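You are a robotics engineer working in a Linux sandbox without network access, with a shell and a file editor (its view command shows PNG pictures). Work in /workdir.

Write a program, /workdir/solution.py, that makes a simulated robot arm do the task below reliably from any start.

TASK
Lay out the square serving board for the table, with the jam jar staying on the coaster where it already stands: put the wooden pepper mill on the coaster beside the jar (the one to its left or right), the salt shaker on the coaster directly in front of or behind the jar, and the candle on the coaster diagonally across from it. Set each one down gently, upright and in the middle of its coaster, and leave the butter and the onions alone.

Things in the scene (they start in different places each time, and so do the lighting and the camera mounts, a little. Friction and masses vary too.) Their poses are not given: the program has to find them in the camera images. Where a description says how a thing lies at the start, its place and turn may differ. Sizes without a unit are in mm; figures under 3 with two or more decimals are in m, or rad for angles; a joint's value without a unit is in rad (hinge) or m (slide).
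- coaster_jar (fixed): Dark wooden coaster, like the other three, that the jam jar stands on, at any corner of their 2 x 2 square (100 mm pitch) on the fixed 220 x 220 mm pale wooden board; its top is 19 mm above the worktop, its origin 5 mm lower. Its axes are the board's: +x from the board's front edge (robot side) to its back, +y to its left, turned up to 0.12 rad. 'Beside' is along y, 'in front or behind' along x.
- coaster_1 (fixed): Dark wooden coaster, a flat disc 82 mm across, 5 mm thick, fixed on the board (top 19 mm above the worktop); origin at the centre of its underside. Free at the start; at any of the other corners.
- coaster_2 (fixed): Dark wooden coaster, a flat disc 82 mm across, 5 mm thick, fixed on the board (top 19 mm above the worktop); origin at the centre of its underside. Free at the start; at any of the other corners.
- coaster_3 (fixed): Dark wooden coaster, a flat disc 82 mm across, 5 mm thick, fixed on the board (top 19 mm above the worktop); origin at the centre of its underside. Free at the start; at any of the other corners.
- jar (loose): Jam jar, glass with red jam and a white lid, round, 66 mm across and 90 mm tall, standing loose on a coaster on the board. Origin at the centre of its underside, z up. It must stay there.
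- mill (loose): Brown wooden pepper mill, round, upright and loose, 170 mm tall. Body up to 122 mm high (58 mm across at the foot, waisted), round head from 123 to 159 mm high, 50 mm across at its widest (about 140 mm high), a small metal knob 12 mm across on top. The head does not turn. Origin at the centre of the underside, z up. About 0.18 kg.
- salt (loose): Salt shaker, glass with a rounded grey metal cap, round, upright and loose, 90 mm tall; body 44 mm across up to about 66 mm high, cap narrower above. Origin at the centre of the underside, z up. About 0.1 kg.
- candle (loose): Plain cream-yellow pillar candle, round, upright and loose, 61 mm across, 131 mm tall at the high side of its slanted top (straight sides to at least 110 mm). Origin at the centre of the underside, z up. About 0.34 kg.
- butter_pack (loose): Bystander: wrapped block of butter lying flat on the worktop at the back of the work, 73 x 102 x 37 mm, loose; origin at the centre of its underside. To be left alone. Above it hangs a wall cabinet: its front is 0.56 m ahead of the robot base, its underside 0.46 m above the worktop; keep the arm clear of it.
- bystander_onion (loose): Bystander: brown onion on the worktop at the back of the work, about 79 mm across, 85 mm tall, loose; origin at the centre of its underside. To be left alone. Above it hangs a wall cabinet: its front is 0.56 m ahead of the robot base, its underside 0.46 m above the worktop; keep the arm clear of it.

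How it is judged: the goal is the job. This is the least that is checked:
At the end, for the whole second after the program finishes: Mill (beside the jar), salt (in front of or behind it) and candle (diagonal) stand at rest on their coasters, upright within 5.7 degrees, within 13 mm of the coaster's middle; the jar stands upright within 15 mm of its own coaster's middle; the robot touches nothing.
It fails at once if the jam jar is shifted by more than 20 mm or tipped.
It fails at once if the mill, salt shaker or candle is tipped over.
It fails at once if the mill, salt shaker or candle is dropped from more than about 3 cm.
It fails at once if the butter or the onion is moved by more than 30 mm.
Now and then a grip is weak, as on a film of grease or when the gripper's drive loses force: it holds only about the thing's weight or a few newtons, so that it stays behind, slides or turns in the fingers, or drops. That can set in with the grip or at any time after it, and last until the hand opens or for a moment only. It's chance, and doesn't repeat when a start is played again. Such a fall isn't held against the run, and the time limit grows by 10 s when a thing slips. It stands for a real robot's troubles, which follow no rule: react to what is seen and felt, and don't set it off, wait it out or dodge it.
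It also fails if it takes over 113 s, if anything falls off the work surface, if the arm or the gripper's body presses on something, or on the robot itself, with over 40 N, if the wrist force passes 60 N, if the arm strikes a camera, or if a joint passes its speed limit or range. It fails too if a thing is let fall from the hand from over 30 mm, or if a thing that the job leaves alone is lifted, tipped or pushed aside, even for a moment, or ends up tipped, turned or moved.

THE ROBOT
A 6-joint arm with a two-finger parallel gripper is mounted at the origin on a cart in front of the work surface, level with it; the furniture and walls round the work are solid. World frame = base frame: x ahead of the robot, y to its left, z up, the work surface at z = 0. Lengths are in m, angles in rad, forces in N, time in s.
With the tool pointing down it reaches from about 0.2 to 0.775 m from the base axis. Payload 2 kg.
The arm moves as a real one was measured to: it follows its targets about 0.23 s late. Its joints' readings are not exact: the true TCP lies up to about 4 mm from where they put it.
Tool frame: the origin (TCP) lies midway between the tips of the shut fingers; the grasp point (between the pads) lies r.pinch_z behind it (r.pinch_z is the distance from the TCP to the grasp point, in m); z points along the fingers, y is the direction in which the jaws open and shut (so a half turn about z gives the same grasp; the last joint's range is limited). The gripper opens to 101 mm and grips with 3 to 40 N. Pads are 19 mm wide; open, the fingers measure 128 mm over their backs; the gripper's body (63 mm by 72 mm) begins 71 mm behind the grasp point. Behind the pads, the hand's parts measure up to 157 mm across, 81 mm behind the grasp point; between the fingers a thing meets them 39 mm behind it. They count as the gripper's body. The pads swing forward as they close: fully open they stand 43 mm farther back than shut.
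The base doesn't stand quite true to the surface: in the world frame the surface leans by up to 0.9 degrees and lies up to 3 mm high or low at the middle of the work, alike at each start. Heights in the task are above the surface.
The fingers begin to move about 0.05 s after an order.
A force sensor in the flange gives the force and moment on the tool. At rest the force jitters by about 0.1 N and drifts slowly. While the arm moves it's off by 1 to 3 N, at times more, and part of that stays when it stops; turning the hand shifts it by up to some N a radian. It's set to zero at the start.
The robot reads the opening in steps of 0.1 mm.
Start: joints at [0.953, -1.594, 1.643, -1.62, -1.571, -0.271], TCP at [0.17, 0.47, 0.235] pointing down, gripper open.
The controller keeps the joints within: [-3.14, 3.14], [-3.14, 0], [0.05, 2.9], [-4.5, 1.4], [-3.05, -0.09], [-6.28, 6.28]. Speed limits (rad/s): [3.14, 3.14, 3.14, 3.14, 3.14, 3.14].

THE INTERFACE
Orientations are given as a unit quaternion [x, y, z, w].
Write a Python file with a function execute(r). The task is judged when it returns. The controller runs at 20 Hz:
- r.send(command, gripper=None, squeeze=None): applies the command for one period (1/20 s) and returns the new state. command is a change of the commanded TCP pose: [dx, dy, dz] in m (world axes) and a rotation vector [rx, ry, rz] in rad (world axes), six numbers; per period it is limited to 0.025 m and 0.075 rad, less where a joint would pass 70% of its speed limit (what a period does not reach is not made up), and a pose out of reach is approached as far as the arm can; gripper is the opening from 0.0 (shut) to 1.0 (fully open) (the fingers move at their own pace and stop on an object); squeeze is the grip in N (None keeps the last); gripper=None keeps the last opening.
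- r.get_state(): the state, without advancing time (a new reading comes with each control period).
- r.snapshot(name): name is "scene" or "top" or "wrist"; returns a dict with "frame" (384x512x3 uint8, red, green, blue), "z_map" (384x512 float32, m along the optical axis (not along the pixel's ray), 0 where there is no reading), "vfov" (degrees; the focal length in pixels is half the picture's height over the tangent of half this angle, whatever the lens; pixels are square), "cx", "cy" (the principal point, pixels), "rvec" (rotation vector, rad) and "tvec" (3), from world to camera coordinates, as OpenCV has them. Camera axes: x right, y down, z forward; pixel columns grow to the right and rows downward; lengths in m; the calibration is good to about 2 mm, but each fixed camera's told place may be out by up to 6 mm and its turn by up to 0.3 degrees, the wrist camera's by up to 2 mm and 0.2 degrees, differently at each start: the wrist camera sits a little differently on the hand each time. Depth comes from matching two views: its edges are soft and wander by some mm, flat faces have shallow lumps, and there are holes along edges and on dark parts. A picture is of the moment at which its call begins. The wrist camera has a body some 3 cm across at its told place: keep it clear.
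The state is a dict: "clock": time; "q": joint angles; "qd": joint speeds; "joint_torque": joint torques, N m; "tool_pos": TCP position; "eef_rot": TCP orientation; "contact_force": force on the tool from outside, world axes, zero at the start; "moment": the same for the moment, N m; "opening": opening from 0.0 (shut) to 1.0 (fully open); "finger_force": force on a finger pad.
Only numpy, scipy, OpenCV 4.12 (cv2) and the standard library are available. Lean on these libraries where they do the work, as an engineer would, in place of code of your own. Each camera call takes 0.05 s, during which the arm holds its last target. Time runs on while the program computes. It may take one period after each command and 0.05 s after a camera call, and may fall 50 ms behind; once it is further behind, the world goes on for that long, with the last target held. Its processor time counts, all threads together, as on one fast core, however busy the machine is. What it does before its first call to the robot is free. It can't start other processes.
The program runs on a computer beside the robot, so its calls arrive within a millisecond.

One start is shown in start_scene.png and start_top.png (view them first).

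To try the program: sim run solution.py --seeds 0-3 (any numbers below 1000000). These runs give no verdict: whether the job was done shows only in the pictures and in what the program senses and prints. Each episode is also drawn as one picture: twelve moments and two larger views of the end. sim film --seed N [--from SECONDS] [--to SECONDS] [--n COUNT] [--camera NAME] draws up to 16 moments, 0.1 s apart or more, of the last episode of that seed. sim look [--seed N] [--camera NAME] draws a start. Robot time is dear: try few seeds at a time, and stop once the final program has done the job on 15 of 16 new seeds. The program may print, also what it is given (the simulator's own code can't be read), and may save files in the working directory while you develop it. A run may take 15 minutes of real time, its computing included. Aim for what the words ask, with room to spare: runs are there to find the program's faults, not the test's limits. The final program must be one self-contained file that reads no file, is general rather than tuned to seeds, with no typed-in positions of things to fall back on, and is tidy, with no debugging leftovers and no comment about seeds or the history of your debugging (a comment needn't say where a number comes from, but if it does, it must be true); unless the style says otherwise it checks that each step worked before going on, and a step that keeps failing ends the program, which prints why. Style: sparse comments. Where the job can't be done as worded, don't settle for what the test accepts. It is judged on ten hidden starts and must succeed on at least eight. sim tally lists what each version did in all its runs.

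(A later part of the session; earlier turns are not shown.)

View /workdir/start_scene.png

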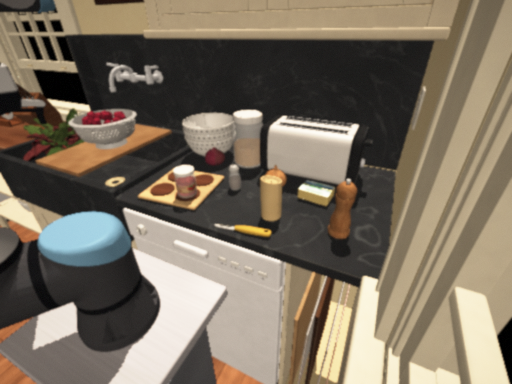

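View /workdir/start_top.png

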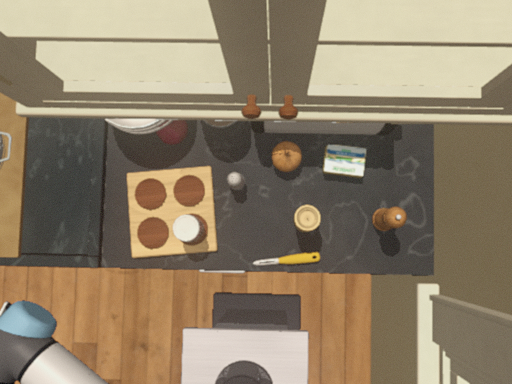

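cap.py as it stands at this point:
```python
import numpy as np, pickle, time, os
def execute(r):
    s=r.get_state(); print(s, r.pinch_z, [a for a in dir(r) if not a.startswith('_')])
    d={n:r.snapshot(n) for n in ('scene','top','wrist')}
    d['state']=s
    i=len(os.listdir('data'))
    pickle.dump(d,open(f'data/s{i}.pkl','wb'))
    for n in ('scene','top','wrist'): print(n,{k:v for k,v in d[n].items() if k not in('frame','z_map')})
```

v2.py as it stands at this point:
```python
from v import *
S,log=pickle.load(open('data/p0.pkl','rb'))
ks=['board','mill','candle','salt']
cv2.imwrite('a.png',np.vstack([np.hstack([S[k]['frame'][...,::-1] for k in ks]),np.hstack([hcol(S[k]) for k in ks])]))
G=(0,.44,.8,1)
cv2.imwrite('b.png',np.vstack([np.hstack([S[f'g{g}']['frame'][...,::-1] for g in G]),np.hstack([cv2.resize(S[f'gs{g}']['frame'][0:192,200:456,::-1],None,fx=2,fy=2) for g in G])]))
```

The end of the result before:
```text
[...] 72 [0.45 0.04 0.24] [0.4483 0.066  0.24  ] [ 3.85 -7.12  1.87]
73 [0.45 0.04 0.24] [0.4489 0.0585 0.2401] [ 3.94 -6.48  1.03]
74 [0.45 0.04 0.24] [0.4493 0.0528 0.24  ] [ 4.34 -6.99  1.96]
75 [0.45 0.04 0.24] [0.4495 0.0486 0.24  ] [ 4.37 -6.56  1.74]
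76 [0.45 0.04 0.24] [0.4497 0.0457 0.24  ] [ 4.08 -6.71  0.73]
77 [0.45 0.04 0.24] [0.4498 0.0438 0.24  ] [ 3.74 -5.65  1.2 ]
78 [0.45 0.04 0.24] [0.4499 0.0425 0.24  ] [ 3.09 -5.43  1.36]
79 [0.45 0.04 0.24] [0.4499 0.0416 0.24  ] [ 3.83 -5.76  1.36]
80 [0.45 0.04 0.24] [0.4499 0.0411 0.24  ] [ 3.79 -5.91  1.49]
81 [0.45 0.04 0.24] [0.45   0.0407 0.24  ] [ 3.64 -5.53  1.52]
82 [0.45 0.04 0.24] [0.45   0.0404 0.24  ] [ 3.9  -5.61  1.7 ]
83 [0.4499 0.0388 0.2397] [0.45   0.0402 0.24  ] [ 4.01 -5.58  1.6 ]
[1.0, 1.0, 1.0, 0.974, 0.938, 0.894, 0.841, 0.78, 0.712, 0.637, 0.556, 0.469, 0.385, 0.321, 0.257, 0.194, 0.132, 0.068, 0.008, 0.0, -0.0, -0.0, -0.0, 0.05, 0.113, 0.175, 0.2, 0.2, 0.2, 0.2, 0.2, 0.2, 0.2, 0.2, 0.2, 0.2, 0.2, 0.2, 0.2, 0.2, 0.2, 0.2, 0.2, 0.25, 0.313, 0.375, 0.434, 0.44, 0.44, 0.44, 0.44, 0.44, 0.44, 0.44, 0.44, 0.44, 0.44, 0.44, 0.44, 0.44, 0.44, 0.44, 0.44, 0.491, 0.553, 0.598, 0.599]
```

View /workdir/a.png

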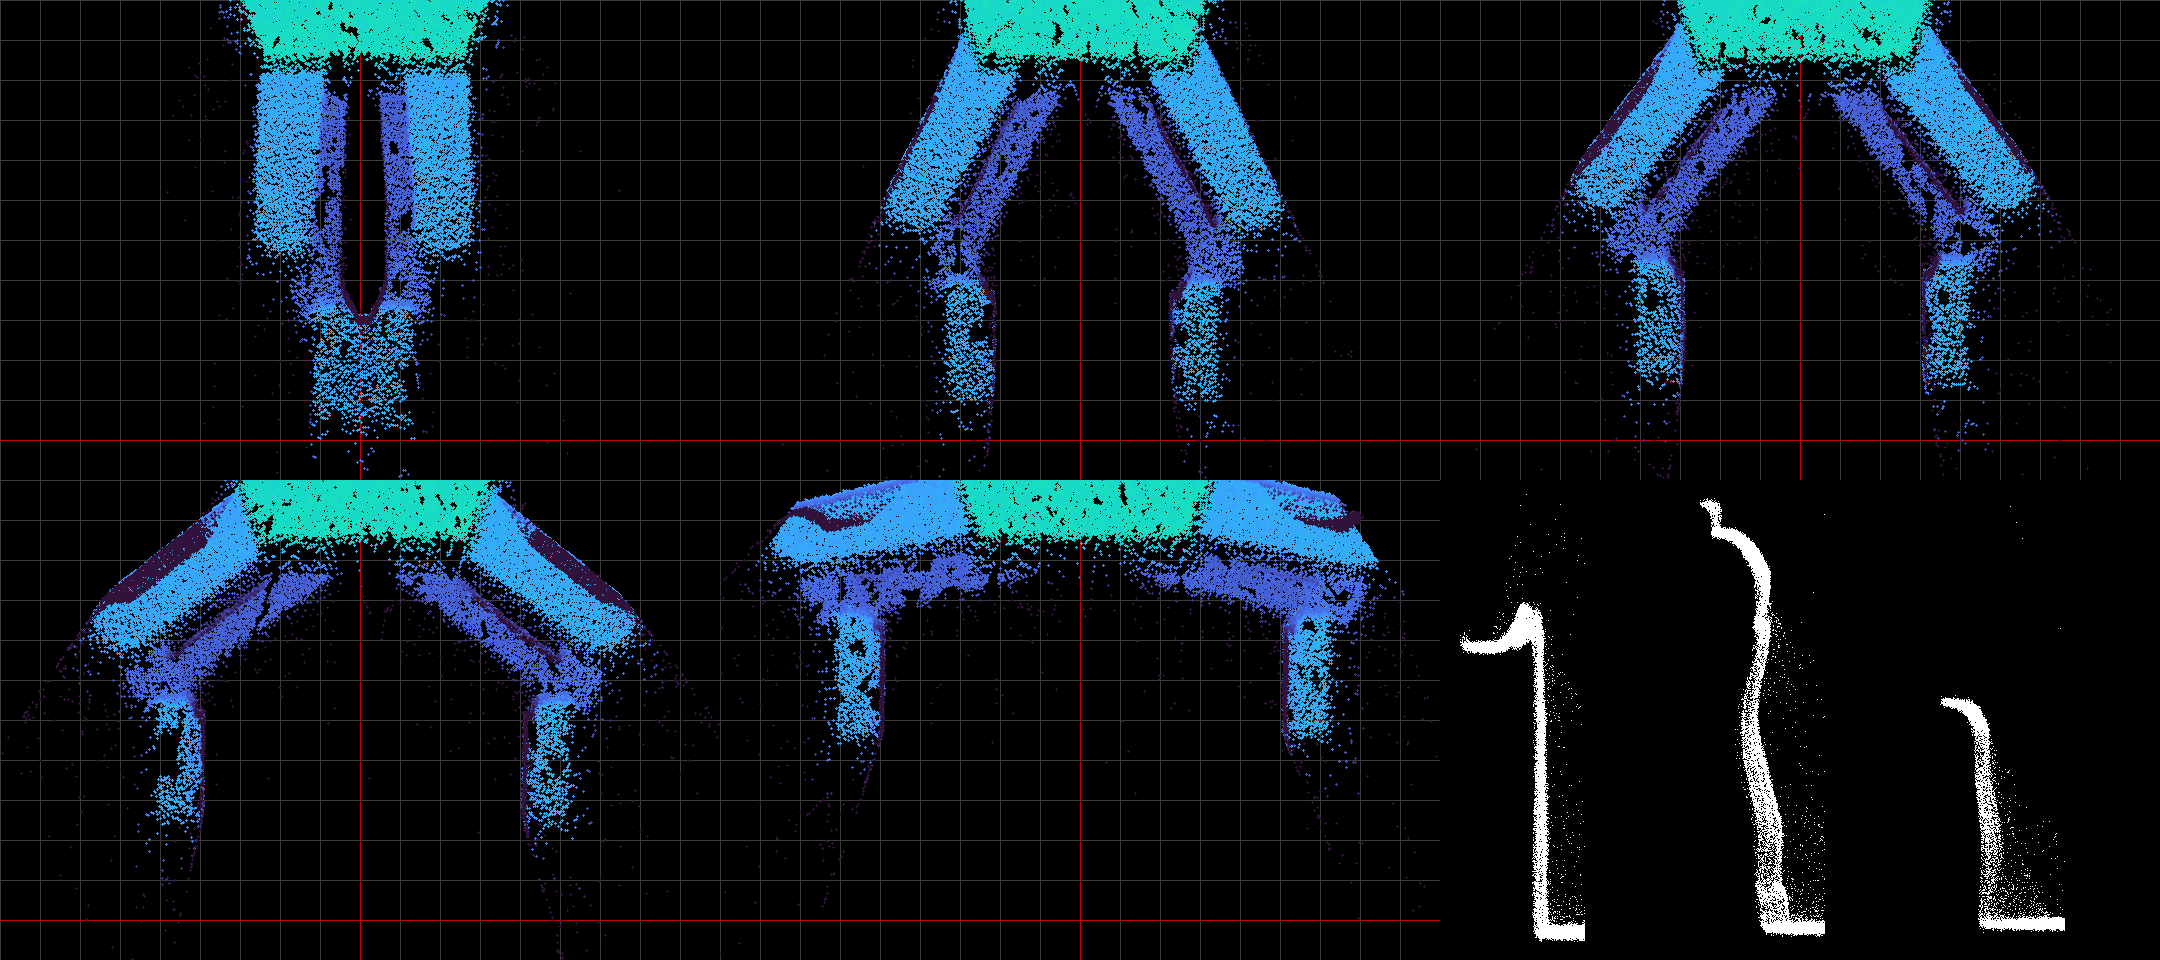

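```bash
cd /workdir; cat > solution.py <<'E'
"""Lay out the serving board: mill beside the jar, salt in line with it, candle diagonal.

The top camera finds the things and the wrist camera measures them. Each is carried just above
the surface, round the others, watched for slipping, set down by feel and then checked.
"""
from dataclasses import dataclass
from itertools import permutations

import cv2
import numpy as np
from scipy import ndimage, sparse
from scipy.sparse.csgraph import dijkstra
from scipy.spatial.transform import Rotation

PERIOD = 0.05
MAX_OPENING = 0.101
SQUEEZE = 25.0
LEAN = np.radians(18)  # the hand leans back, which keeps the wrist off the cabinet and the wall
YAWS = np.radians([0, -15, -30, -45, -60])
SURVEY_YAW = np.radians(-25)
TRAVEL_Z = 0.235
CABINET_X = 0.56
WRIST_BACK, WRIST_RADIUS = 0.333, 0.07
HAND_DEPTH = 0.2  # anything nearer to the wrist camera may be the hand itself
COASTER_TOP, COASTER_RADIUS, PITCH, BOARD_SIDE = 0.019, 0.041, 0.1, 0.22
GAP = 0.010  # under a carried thing
PICK_ROOM = 0.022  # opening beyond the thing's width
CARRY_SPEED = 0.12
SLIP = 0.003
CENTRED = 0.006
ATTEMPTS = 5
CELL = 0.005
UP = np.array([0.0, 0.0, 1.0])


@dataclass(frozen=True)
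class Thing:
    name: str
    height: float
    radius: float
    top_width: float  # of the uppermost 25 mm
    grip_height: float
    grip_width: float
    grey: bool


MILL = Thing("mill", 0.170, 0.029, 0.047, 0.137, 0.050, False)
SALT = Thing("salt shaker", 0.090, 0.022, 0.039, 0.052, 0.044, True)
CANDLE = Thing("candle", 0.131, 0.031, 0.061, 0.104, 0.061, False)
JAR = Thing("jam jar", 0.090, 0.033, 0.064, 0.0, 0.0, True)
THINGS = (MILL, SALT, CANDLE)


class Failure(Exception):
    """The job cannot go on."""


class Retry(Exception):
    """A step did not work, but may be tried again."""


def distance(a, b):
    return np.linalg.norm(np.subtract(a, b), axis=-1)


# ---------------------------------------------------------------- seeing

class Plane:
    """The worktop, fitted to the dominant near-level points."""

    def __init__(self, points):
        points = points[np.abs(points[:, 2]) < 0.02]
        if len(points) < 500:
            raise Failure("the worktop is not in view")
        terms = np.c_[points[:, :2], np.ones(len(points))]
        self.coef = np.array([0, 0, np.percentile(points[:, 2], 40)])
        for band in (0.008, 0.006, 0.005, 0.004, 0.004, 0.003):
            near = np.abs(points[:, 2] - terms @ self.coef) < band
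            self.coef = np.linalg.lstsq(terms[near], points[near, 2], rcond=None)[0]

    def z(self, xy):
        return np.asarray(xy)[..., :2] @ self.coef[:2] + self.coef[2]

    def height(self, points):
        return points[..., 2] - self.z(points)


class View:
    """A picture with its pixels as world points."""

    def __init__(self, shot):
        self.rgb, self.depth = shot["frame"], shot["z_map"]
        rows, cols = self.depth.shape
        focal = rows / 2 / np.tan(np.radians(shot["vfov"]) / 2)
        to_camera = Rotation.from_rotvec(shot["rvec"]).as_matrix()
        v, u = np.mgrid[:rows, :cols]
        rays = np.dstack([(u - shot["cx"]) / focal, (v - shot["cy"]) / focal, np.ones(u.shape)])
        self.eye = -to_camera.T @ shot["tvec"]
        self.rays = rays @ to_camera
        self.points = self.eye + self.rays * self.depth[..., None]
        self.valid = self.depth > HAND_DEPTH

    def solid_points(self):
        """The points without the smear along depth edges."""
        spread = cv2.morphologyEx(self.depth, cv2.MORPH_GRADIENT, np.ones((3, 3), np.uint8))
        return self.points[self.valid & (spread < 0.008)]


def blobs(mask, min_pixels):
    labels, _ = ndimage.label(mask)
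    for index, pixels in ndimage.value_indices(labels, ignore_value=0).items():
        if len(pixels[0]) >= min_pixels:
            yield pixels


def outline(xy):
    """Centre and equivalent diameter of the convex hull."""
    m = cv2.moments(cv2.convexHull((xy * 1000).astype(np.float32)))
    area = max(m["m00"], 1e-9)
    return np.array([m["m10"], m["m01"]]) / area / 1000, 2 * np.sqrt(area / np.pi) / 1000


def find(view, plane, thing, base=0.0, near=None):
    """Where the thing stands upright on ground `base` high, or None."""
    height = plane.height(view.points)
    top = base + thing.height
    mask = view.valid & (height > top - 0.025) & (view.points[..., 0] < CABINET_X + 0.03)
    if near is not None:
        mask &= distance(view.points[..., :2], near) < 0.1
    best, least = None, 3.0
    for pixels in blobs(mask, 40):
        centre, width = outline(view.points[pixels][:, :2])
        colour = np.median(view.rgb[pixels], axis=0)
        grey = colour.min() > 0.6 * colour.max()
        misfit = np.hypot((np.percentile(height[pixels], 98) - top) / 0.005,
                          (width - thing.top_width) / 0.006)
        if misfit < least and (grey or not thing.grey):
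            best, least = centre, misfit
    return best


def find_worktop(view):
    """The worktop's plane and outline."""
    level = view.valid & (np.abs(view.points[..., 2]) < 0.02)
    level = ndimage.binary_opening(ndimage.binary_closing(level), iterations=2)
    pixels = max(blobs(level & view.valid, 1000), key=lambda p: len(p[0]), default=None)
    if pixels is None:
        raise Failure("the worktop is not in view")
    points = view.points[pixels]
    plane = Plane(points)
    flat = points[np.abs(plane.height(points)) < 0.004, :2]
    return plane, cv2.convexHull(flat.astype(np.float32))[:, 0]


def find_board(view, plane):
    height = cv2.medianBlur(plane.height(view.points).astype(np.float32), 5)
    warm = view.rgb[..., 0] > 1.25 * view.rgb[..., 2] + 10
    for pixels in blobs(view.valid & warm & (height > 0.006) & (height < 0.028), 1000):
        centre, sides, _ = cv2.minAreaRect(view.points[pixels][:, :2].astype(np.float32))
        if np.allclose(sides, BOARD_SIDE, atol=0.03):
            return np.array(centre)
    return None


def find_coasters(view, plane, board):
    """The coaster's middle for each thing and the jar, or None."""
    reach = (plane.z(board) + COASTER_TOP - view.eye[2]) / view.rays[..., 2]
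    xy = view.eye[:2] + view.rays[..., :2] * reach[..., None]
    height = plane.height(view.points)
    wood = view.valid & (height > 0.009) & (height < 0.028) & (distance(xy, board) < 0.14)
    if not wood.any():
        return None
    rgb = cv2.blur(view.rgb.astype(np.float32), (3, 3))
    paleness = np.clip(200 * rgb[..., 1] / (rgb[..., 0] + 1), 0, 255).astype(np.uint8)
    limit, _ = cv2.threshold(paleness[wood], 0, 255, cv2.THRESH_OTSU)
    dark = ndimage.binary_opening(wood & (paleness <= limit), iterations=2)
    free = []
    for pixels in blobs(dark, 500):
        centre, width = outline(xy[pixels])
        middle_seen = distance(xy[pixels], centre).min() < 0.008
        if abs(width - 2 * COASTER_RADIUS) < 0.008 and middle_seen:
            free.append(centre)
    for diagonal, beside, in_line in permutations(free, 3):
        along_x, along_y = beside - diagonal, in_line - diagonal
        square = np.allclose(distance([along_x, along_y, along_x - along_y], 0),
                             [PITCH, PITCH, PITCH * np.sqrt(2)], atol=0.005)
        if square and abs(along_x[0]) > abs(along_x[1]):
            return {MILL: beside, SALT: in_line, CANDLE: diagonal, JAR: beside + along_y}
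    return None


# ---------------------------------------------------------------- planning

def hand_rotation(yaw):
    return Rotation.from_euler("ZYX", [yaw, -LEAN, np.pi])


def pad_setback(opening):
    """How far the swinging pads stand behind their shut position."""
    return np.interp(opening, [0, 0.044, 0.061, 0.081, 0.091, MAX_OPENING],
                     [0, 0.006, 0.012, 0.022, 0.029, 0.043])


def hand_points(opening):
    """Points on the hand's outside, in the tool frame."""
    half, back = opening / 2, pad_setback(opening)
    sections = [(0.010, half + 0.014, back), (0.010, half + 0.018, back + 0.03),
                (0.012, half + 0.029, back + 0.046), (0.012, half + 0.029, back + 0.06),
                (0.012, half / 2 + 0.032, back / 2 + 0.08)]
    points = [(sx * x, sy * y, -z) for x, y, z in sections for sx in (-1, 1) for sy in (-1, 1)]
    points += [(x, y, -z) for x in (-0.032, 0.032) for y in (-0.036, -0.012, 0.012, 0.036)
               for z in (0.086, 0.12, 0.16)]
    return np.array(points)


def disc(radius):
    n = int(np.ceil(radius / CELL))
    return (np.hypot(*np.mgrid[-n:n + 1, -n:n + 1]) * CELL <= radius).astype(np.uint8)


@dataclass
class Route:
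    cost: float
    yaw: float
    path: np.ndarray  # of the thing's underside: x, y and height above the worktop


class Planner:
    """Low routes over a height map of everything that stays put."""

    def __init__(self, plane, worktop, points, places, pinch):
        self.pinch = pinch
        self.origin = worktop.min(axis=0) - 0.1
        self.shape = tuple(np.ceil((np.ptp(worktop, axis=0) + 0.2) / CELL).astype(int))
        self.xy = self.origin + CELL * np.moveaxis(np.indices(self.shape), 0, -1)

        for thing, xy in places.items():
            points = points[distance(points[:, :2], xy) > thing.radius + 0.012]
        heights = np.zeros(self.shape, np.float32)
        np.maximum.at(heights, self.cell(points[:, :2]), plane.height(points).astype(np.float32))
        self.ground = np.where(heights > 0.03, heights, cv2.medianBlur(heights, 3))
        self.ground[self.ground < 0.004] = 0
        self.ground[self.ground > 0.19] = 0.5  # walls go on above the camera's view

        inside = np.zeros(self.shape, np.uint8)
        cv2.fillConvexPoly(inside, np.c_[self.cell(worktop)[::-1]].astype(np.int32), 1)
        self.from_edge = ndimage.distance_transform_edt(inside) * CELL

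        ids = np.arange(inside.size).reshape(self.shape)
        steps = [(1, 0), (0, 1), (1, 1), (1, -1)]
        self.tails = np.tile(ids[inside > 0], len(steps))
        self.heads = np.concatenate([ids[inside > 0] + i * self.shape[1] + j for i, j in steps])
        self.lengths = np.repeat(distance(steps, 0) * CELL, inside.sum())

    def cell(self, xy):
        index = np.clip(np.rint((xy - self.origin) / CELL).astype(int), 0, np.array(self.shape) - 1)
        return index[..., 0], index[..., 1]

    def base(self, thing, xy):
        """Height of the ground that the thing would rest on."""
        return cv2.dilate(self.ground, disc(thing.radius - CELL))[self.cell(xy)]

    def unevenness(self, thing, xy):
        """How far the ground under the thing's middle lies below the highest under its foot."""
        foot = cv2.dilate(self.ground, disc(thing.radius))
        return (foot - cv2.erode(self.ground, disc(0.01)))[self.cell(xy)]

    def tcp_offset(self, thing, yaw):
        """From the underside of the gripped thing to the TCP."""
        ahead = self.pinch + pad_setback(thing.grip_width)
        return thing.grip_height * UP + hand_rotation(yaw).apply([0, 0, ahead])

    def _hand_floor(self, heights, thing, yaw, opening):
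        """The lowest the thing's underside can be with the hand clear of `heights`."""
        points = hand_rotation(yaw).apply(hand_points(opening)) + self.tcp_offset(thing, yaw)
        floor = np.zeros_like(heights)
        for x, y, z in points:
            shift = (-round(x / CELL), -round(y / CELL))
            np.maximum(floor, np.roll(heights, shift, (0, 1)) - np.float32(z), out=floor)
        return floor

    def _route(self, thing, yaw, start, goal, grown, under):
        floors = [np.maximum(u, self._hand_floor(g, thing, yaw, thing.grip_width))
                  for g, u in zip(grown, under)]
        price = 1 + sum(w * (f / 0.02) ** 2 for w, f in zip((1, 0.5, 0.1, 0.03), floors))
        price += 2000 * np.maximum(thing.radius + 0.012 - self.from_edge, 0)
        wrist = self.tcp_offset(thing, yaw) - hand_rotation(yaw).apply([0, 0, WRIST_BACK])
        price[(self.xy[..., 0] + wrist[0] + WRIST_RADIUS > CABINET_X) | (floors[0] > 0.2)] = np.inf

        ends = self.cell(np.array([start, goal]))
        cramped = [np.max(self._hand_floor(g, thing, yaw, thing.grip_width + PICK_ROOM)[ends]
                          - self.ground[ends] > 0.005) for g in grown]
        if cramped[0]:
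            return None

        weights = self.lengths * (price.flat[self.tails] + price.flat[self.heads]) / 2
        graph = sparse.csr_matrix((weights, (self.tails, self.heads)), shape=(price.size,) * 2)
        first, last = np.ravel_multi_index(ends, self.shape)
        costs, towards = dijkstra(graph, directed=False, indices=last, return_predecessors=True)
        if not np.isfinite(costs[first]):
            return None
        nodes = [first]
        while nodes[-1] != last:
            nodes.append(towards[nodes[-1]])

        xy = np.vstack([[start] * 4, self.xy.reshape(-1, 2)[nodes[1:-1]], [goal] * 4])
        xy = ndimage.uniform_filter1d(xy, 7, axis=0, mode="nearest")
        lift = ndimage.maximum_filter1d(floors[0][self.cell(xy)], 7, mode="nearest")
        lift = ndimage.uniform_filter1d(lift, 5, mode="nearest") + GAP
        cost = costs[first] + np.dot(cramped, [0, 1.5, 0.4, 0.1]) + 0.05 * abs(yaw - SURVEY_YAW)
        return Route(cost, yaw, np.c_[xy, lift])

    def route(self, thing, places, goal):
        """The best route from places[thing] to the goal, or None."""
        heights = self.ground.copy()
        for other, xy in places.items():
            if other != thing:
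                covered = distance(self.xy, xy) < other.radius + CELL / 2
                heights[covered] = self.base(other, xy) + other.height
        margins = (0.0075, 0.0125, 0.02, 0.028)
        grown = [cv2.dilate(heights, disc(m)) + np.float32(m) for m in margins]
        under = [cv2.dilate(heights, disc(thing.radius + m)) for m in margins]
        routes = [self._route(thing, yaw, places[thing], goal, grown, under) for yaw in YAWS]
        return min(filter(None, routes), key=lambda route: route.cost, default=None)

    def order(self, places, goals):
        """The order in which the things are least in each other's way."""
        costs = {}

        def cost(thing, done):
            if (thing, done) not in costs:
                now = {t: goals[t] if t in done else xy for t, xy in places.items()}
                route = self.route(thing, now, goals[thing])
                costs[thing, done] = route.cost if route else np.inf
            return costs[thing, done]

        return min(permutations(places),
                   key=lambda order: sum(cost(t, frozenset(order[:i])) for i, t in enumerate(order)))


# ---------------------------------------------------------------- moving

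class Arm:
    def __init__(self, r):
        self.r = r
        self.state = r.get_state()
        self.target = np.array(self.state["tool_pos"])
        self.rotation = Rotation.from_quat(self.state["eef_rot"])

    @property
    def position(self):
        return np.array(self.state["tool_pos"])

    @property
    def force(self):
        return np.array(self.state["contact_force"])

    @property
    def opening(self):
        return self.state["opening"] * MAX_OPENING

    def step(self, target=None, rotation=None, **grip):
        shift = np.zeros(3) if target is None else target - self.target
        shift *= 0.024 / max(np.linalg.norm(shift), 0.024)
        turn = Rotation.identity() if rotation is None else rotation * self.rotation.inv()
        self.state = self.r.send(np.r_[shift, turn.as_rotvec()], **grip)
        self.target = self.target + shift
        self.rotation = turn * self.rotation

    def settle(self, tolerance=0.0007):
        for _ in range(30):
            if distance(self.position, self.target) < tolerance:
                return
            self.step()
        if distance(self.position, self.target) > 0.004:
            raise Failure("the arm does not reach its target")

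    def halt(self, position):
        """Take back the target's lead over the arm."""
        while distance(self.target, position) > 1e-6:
            self.step(position)
        for _ in range(6):
            self.step()

    def move(self, target, yaw=None, speed=0.25, max_force=20.0, tolerance=0.0007):
        start, facing, force = self.target, self.rotation, self.force
        turn = np.zeros(3) if yaw is None else (hand_rotation(yaw) * facing.inv()).as_rotvec()
        duration = max(distance(start, target) / speed, np.linalg.norm(turn) / 0.8, 0.25)
        for phase in np.linspace(0, np.pi, int(duration / PERIOD) + 2)[1:]:
            share = (1 - np.cos(phase)) / 2
            self.step(start + share * (target - start), Rotation.from_rotvec(share * turn) * facing)
            if distance(self.force, force) > max_force:
                back = start - self.position
                self.halt(self.position + back * 0.005 / max(np.linalg.norm(back), 0.005))
                raise Retry("the hand met something on its way")
        self.settle(tolerance)

    def rise(self):
        self.move(np.r_[self.target[:2], TRAVEL_Z], speed=0.15, tolerance=0.01)

    def grip(self, opening):
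        """Move the fingers and wait until they have stopped."""
        recent = []
        while len(recent) < 5 or (np.ptp(recent[-3:]) > 0.0003 and len(recent) < 40):
            self.step(gripper=opening / MAX_OPENING, squeeze=SQUEEZE)
            recent.append(self.opening)

    def touch_down(self, z):
        """Lower the TCP until the load is felt to land, expected at z."""
        if self.target[2] > z + 0.004:
            self.move(np.r_[self.target[:2], z + 0.004], speed=0.04)
        readings = []
        for _ in range(3):
            self.step()
            readings.append(self.force[2])
        while self.position[2] > z - 0.004:
            self.step(self.target - 0.006 * PERIOD * UP)
            if self.force[2] - np.mean(readings) > 2.5:
                break
        self.halt(np.r_[self.target[:2], self.position[2]])


class Hold:
    """Tells from the wrist camera how far a gripped thing has sunk in the fingers."""

    def __init__(self, r, thing, foot):
        self.r = r
        view = View(r.snapshot("wrist"))
        self.pixels = ((view.depth > 0) & (view.points[..., 2] > foot[2] + thing.height - 0.028)
                       & (distance(view.points[..., :2], foot[:2]) < 0.3 * thing.top_width)
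                       & (view.points[..., 2] < foot[2] + thing.height + 0.008))
        if self.pixels.sum() < 50:
            raise Retry("it is not seen between the fingers")
        self.depth = view.depth[self.pixels]

    def sunk(self):
        depth = self.r.snapshot("wrist")["z_map"][self.pixels]
        seen = depth > 0
        return float(np.median(depth[seen] - self.depth[seen])) if seen.any() else np.inf


# ---------------------------------------------------------------- the job

class Job:
    def __init__(self, r):
        self.r = r
        self.arm = Arm(r)
        wrist = View(r.snapshot("wrist"))
        self.camera_in_tool = self.arm.rotation.inv().apply(wrist.eye - self.arm.position)
        self.survey()

    def look(self, xy, yaw):
        """A wrist picture from straight above xy."""
        offset = hand_rotation(yaw).apply(self.camera_in_tool)
        self.arm.move(np.r_[xy - offset[:2], TRAVEL_Z], yaw)
        return View(self.r.snapshot("wrist"))

    def survey(self):
        for _ in range(ATTEMPTS):
            top = View(self.r.snapshot("top"))
            self.plane, worktop = find_worktop(top)
            board = find_board(top, self.plane)
            rough = {thing: find(top, self.plane, thing) for thing in THINGS}
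            missing = [thing.name for thing in THINGS if rough[thing] is None]
            if board is not None and not missing:
                break
        else:
            raise Failure(f"the top camera does not find the {', '.join(missing) or 'board'}")

        views = [self.look(board, SURVEY_YAW)]
        for _ in range(ATTEMPTS):
            self.goals = find_coasters(views[0], Plane(views[0].solid_points()[::10]), board)
            if self.goals:
                break
            views[0] = View(self.r.snapshot("wrist"))
        else:
            raise Failure("three free coasters were not found on the board")

        self.places = {}
        for thing in sorted(THINGS, key=lambda t: distance(rough[t], board)):
            self.places[thing], view = self.locate(thing, rough[thing], SURVEY_YAW, [0.0])
            views.append(view)
        points = np.vstack([view.solid_points()[::2] for view in views])
        self.plane = Plane(points[::20])
        if find(views[0], self.plane, JAR, COASTER_TOP, self.goals[JAR]) is None:
            raise Failure("the jam jar is not on the fourth coaster")
        self.planner = Planner(self.plane, worktop, points, self.places, self.r.pinch_z)

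    def locate(self, thing, xy, yaw, bases=None):
        """Measure where the thing stands, from straight above it."""
        for _ in range(3):
            view = self.look(xy, yaw)
            sightings = (find(view, self.plane, thing, base, xy)
                         for base in bases or [self.planner.base(thing, xy), 0.0, COASTER_TOP])
            found = next((s for s in sightings if s is not None), None)
            if found is not None:
                if distance(found, xy) < 0.015:
                    return found, view
                xy = found
        raise Failure(f"the {thing.name} is not seen standing upright")

    def plan(self, thing):
        route = self.planner.route(thing, self.places, self.goals[thing])
        if route is None:
            raise Failure(f"there is no clear way to take the {thing.name} to its coaster")
        return route

    def world(self, xy, height):
        return np.r_[xy, self.plane.z(xy) + height]

    def pick(self, thing, offset):
        arm, xy = self.arm, self.places[thing]
        foot = self.world(xy, self.planner.base(thing, xy))
        arm.step(gripper=(thing.grip_width + PICK_ROOM) / MAX_OPENING)
        arm.move(np.r_[(foot + offset)[:2], TRAVEL_Z], tolerance=0.003)
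        arm.move(foot + offset, speed=0.12, max_force=10.0)
        arm.grip(0.0)
        if abs(arm.opening - thing.grip_width) > 0.006:
            raise Retry(f"the fingers closed to {arm.opening * 1000:.0f} mm")
        return Hold(self.r, thing, foot)

    def carry(self, path, offset, hold):
        """Follow the path. Returns False, with the arm stopped, if the thing slips."""
        arm = self.arm
        path = path + np.outer(self.plane.z(path), UP) + offset
        path = np.vstack([arm.target, path])
        steps = np.diff(path, axis=0) * [1, 1, 2]  # climbs are taken at half speed
        along = np.r_[0, np.cumsum(distance(steps, 0) + 1e-9)]
        done, force = 0.0, arm.force
        while done < along[-1] or distance(arm.position, path[-1]) > 0.002:
            ramp = np.sqrt(0.4 * min(done, along[-1] - done)) + 0.02
            done = min(done + min(CARRY_SPEED, ramp) * 2 * PERIOD, along[-1])
            before = arm.position
            arm.step(np.array([np.interp(done, along, axis) for axis in path.T]))
            if distance(arm.force, force) > 15 or hold.sunk() > SLIP:
                arm.halt(np.r_[before[:2], arm.position[2]])
                return False
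            if done == along[-1] and distance(arm.position, before) < 1e-5:
                raise Failure("the arm does not reach the coaster")
        arm.settle()
        return True

    def seek_footing(self, thing, path, offset, hold):
        """After a slip, shift what is still in the fingers off an edge that it would topple from."""
        if self.arm.opening < 0.5 * thing.grip_width:
            return
        foot = self.arm.target - offset
        clearance = self.plane.height(foot) - hold.sunk() - self.planner.base(thing, foot[:2])
        step_allowed = 0.004 if clearance > 0.003 else 0.009
        if self.planner.unevenness(thing, foot[:2]) < step_allowed:
            return
        level = path[self.planner.unevenness(thing, path[:, :2]) < step_allowed]
        if len(level):
            spot = level[np.argmin(distance(level[:, :2], foot[:2]))]
            self.arm.move(np.r_[spot[:2], foot[2]] + offset, speed=0.06)

    def transfer(self, thing, route):
        """One try at taking the thing to its coaster. Ends with the hand open and up."""
        arm, offset = self.arm, self.planner.tcp_offset(thing, route.yaw)
        try:
            hold = self.pick(thing, offset)
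            if not self.carry(route.path, offset, hold):
                print(f"the {thing.name} slipped or caught; setting it down to grip it anew")
                self.seek_footing(thing, route.path, offset, hold)
            xy = (arm.target - offset)[:2]
            z = (self.world(xy, self.planner.base(thing, xy)) + offset)[2] + hold.sunk()
            arm.touch_down(z)
        except Retry as why:
            print(f"{thing.name}: {why}")
        self.places[thing] = (arm.target - offset)[:2]
        arm.grip(thing.grip_width + PICK_ROOM)
        arm.rise()

    def place(self, thing):
        for _ in range(ATTEMPTS):
            yaw = self.plan(thing).yaw
            self.places[thing], _ = self.locate(thing, self.places[thing], yaw)
            route = self.plan(thing)
            self.arm.move(self.arm.target, route.yaw) if route.yaw != yaw else None
            self.transfer(thing, route)
            self.places[thing], _ = self.locate(thing, self.places[thing], route.yaw)
            error = distance(self.places[thing], self.goals[thing])
            if error < CENTRED:
                print(f"the {thing.name} stands {error * 1000:.1f} mm from its coaster's middle")
                return
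        raise Failure(f"the {thing.name} is not on its coaster after {ATTEMPTS} tries")

    def check(self):
        view = self.look(np.mean(list(self.goals.values()), axis=0), SURVEY_YAW)
        for thing, goal in self.goals.items():
            xy = find(view, self.plane, thing, COASTER_TOP, goal)
            if xy is None or distance(xy, goal) > 0.012:
                raise Failure(f"at the end the {thing.name} is not seen upright on its coaster")

    def run(self):
        for thing in self.planner.order(self.places, self.goals):
            self.place(thing)
        self.check()


def execute(r):
    try:
        Job(r).run()
        print("the board is laid out")
    except (Failure, Retry) as why:
        print(f"stopped: {why}")
E
cat > off.py <<'E'
import pickle,time,numpy as np,cv2
from solution import *
for i in range(8):
    d=pickle.load(open(f'data/s{i}.pkl','rb'));t=time.time();v=View(d['top']);pl,wt=find_worktop(v)
    print(pl.coef.round(4),wt.min(0),wt.max(0),find_board(v,pl),[find(v,pl,t) for t in THINGS],time.time()-t)
S,_=pickle.load(open('data/p0.pkl','rb'))
d=pickle.load(open(f'data/s2.pkl','rb'));v=View(d['top']);pl,wt=find_worktop(v);b=find_board(v,pl)
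V=[View(S[k]) for k in('board','mill','candle','salt')]
pts=np.vstack([x.solid_points()[::2] for x in V]);P=Plane(pts[::20]);print(P.coef)
g=find_coasters(V[0],P,b);print(g,find(V[0],P,JAR,.019,g[JAR]))
pla={t:find(x,P,t) for t,x in zip((CANDLE,MILL,SALT),V[1:])};print(pla)
t=time.time();pn=Planner(P,wt,pts,pla,.015);print(time.time()-t);o=pn.order(pla,g);print([x.name for x in o],time.time()-t)
im=cv2.resize(cv2.applyColorMap(np.clip(np.sqrt(pn.ground/.2)*255,0,255).astype('u1'),cv2.COLORMAP_TURBO),None,fx=6,fy=6,interpolation=0)
px=lambda p:tuple((((p[:2]-pn.origin)/CELL+.5)*6).astype(int)[::-1].tolist())
for th in o:
    r=pn.route(th,pla,g[th]);cv2.circle(im,px(pla[th]),int(th.radius*1200),(255,255,255));pla[th]=g[th];print(th.name,r.cost,np.degrees(r.yaw),r.path[::4,2].round(3))
    for p in r.path: cv2.circle(im,px(p),2,(255,255,255),-1)
cv2.imwrite('a.png',im[::-1,::-1])
E
OMP_NUM_THREADS=1 python3 off.py
```

View /workdir/a.png

```text
[-0.0084 -0.0046  0.0017] [ 0.2768799  -0.47793144] [0.6747748 0.5964751] [0.45178777 0.25090128] [array([0.46883843, 0.03257523]), array([ 0.4220659 , -0.37792191]), array([ 0.44654294, -0.14733768])] 0.05204200744628906
[-0.0089 -0.0114  0.006 ] [ 0.285671   -0.48916966] [0.6792964  0.58112377] [0.46004164 0.20775732] [array([ 0.42614615, -0.27337683]), array([0.51573946, 0.02865085]), array([ 0.43092719, -0.16726377])] 0.041423797607421875
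[-0.0098 -0.0083  0.0086] [ 0.28528872 -0.48283103] [0.68564713 0.41446012] [0.44853893 0.21728507] [array([ 0.43487615, -0.15751012]), array([ 0.36742236, -0.32891615]), array([ 0.45336577, -0.00627948])] 0.04238557815551758
[-0.006  -0.0063  0.0087] [ 0.28772652 -0.48131174] [0.6904012  0.41403326] [0.44382307 0.21976316] [array([0.46865477, 0.02337056]), array([ 0.40704246, -0.12171269]), array([ 0.43932288, -0.38076192])] 0.038023948669433594
[-0.0083 -0.0076  0.0054] [ 0.2794226 -0.4834715] [0.68561214 0.613712  ] [0.44516462 0.23819548] [array([ 0.43008699, -0.19758764]), array([0.44843686, 0.00132752]), array([ 0.39017356, -0.36122438])] 0.03920769691467285
[-0.0089 -0.0074 -0.004 ] [ 0.27220684 -0.48294917] [0.6713818 0.5929888] [0.44300658 0.23006165] [array([ 0.44664233, -0.13426791]), array([ 0.39299502, -0.3345166 ]), array([0.46359302, 0.03870096])] 0.03973269462585449
[-0.0046 -0.0098  0.0095] [ 0.28185907 -0.48302877] [0.68287814 0.40703672] [0.4572084  0.19172052] [array([ 0.48671611, -0.21825457]), array([ 0.47413026, -0.06839788]), array([ 0.41348064, -0.37360575])] 0.041907548904418945
[-0.003  -0.0074  0.0072] [ 0.2788851  -0.48125833] [0.68000895 0.40535736] [0.44367582 0.24160919] [array([ 0.46368957, -0.01189182]), array([ 0.38874694, -0.34694423]), array([ 0.42887451, -0.18312863])] 0.03907132148742676
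[-0.00351068 -0.0076094   0.00476593]
Traceback (most recent call last):
  File "/workdir/off.py", line 10, in <module>
    g=find_coasters(V[0],P,b);print(g,find(V[0],P,JAR,.019,g[JAR]))
                                                           ~^^^^^
TypeError: 'NoneType' object is not subscriptable
```

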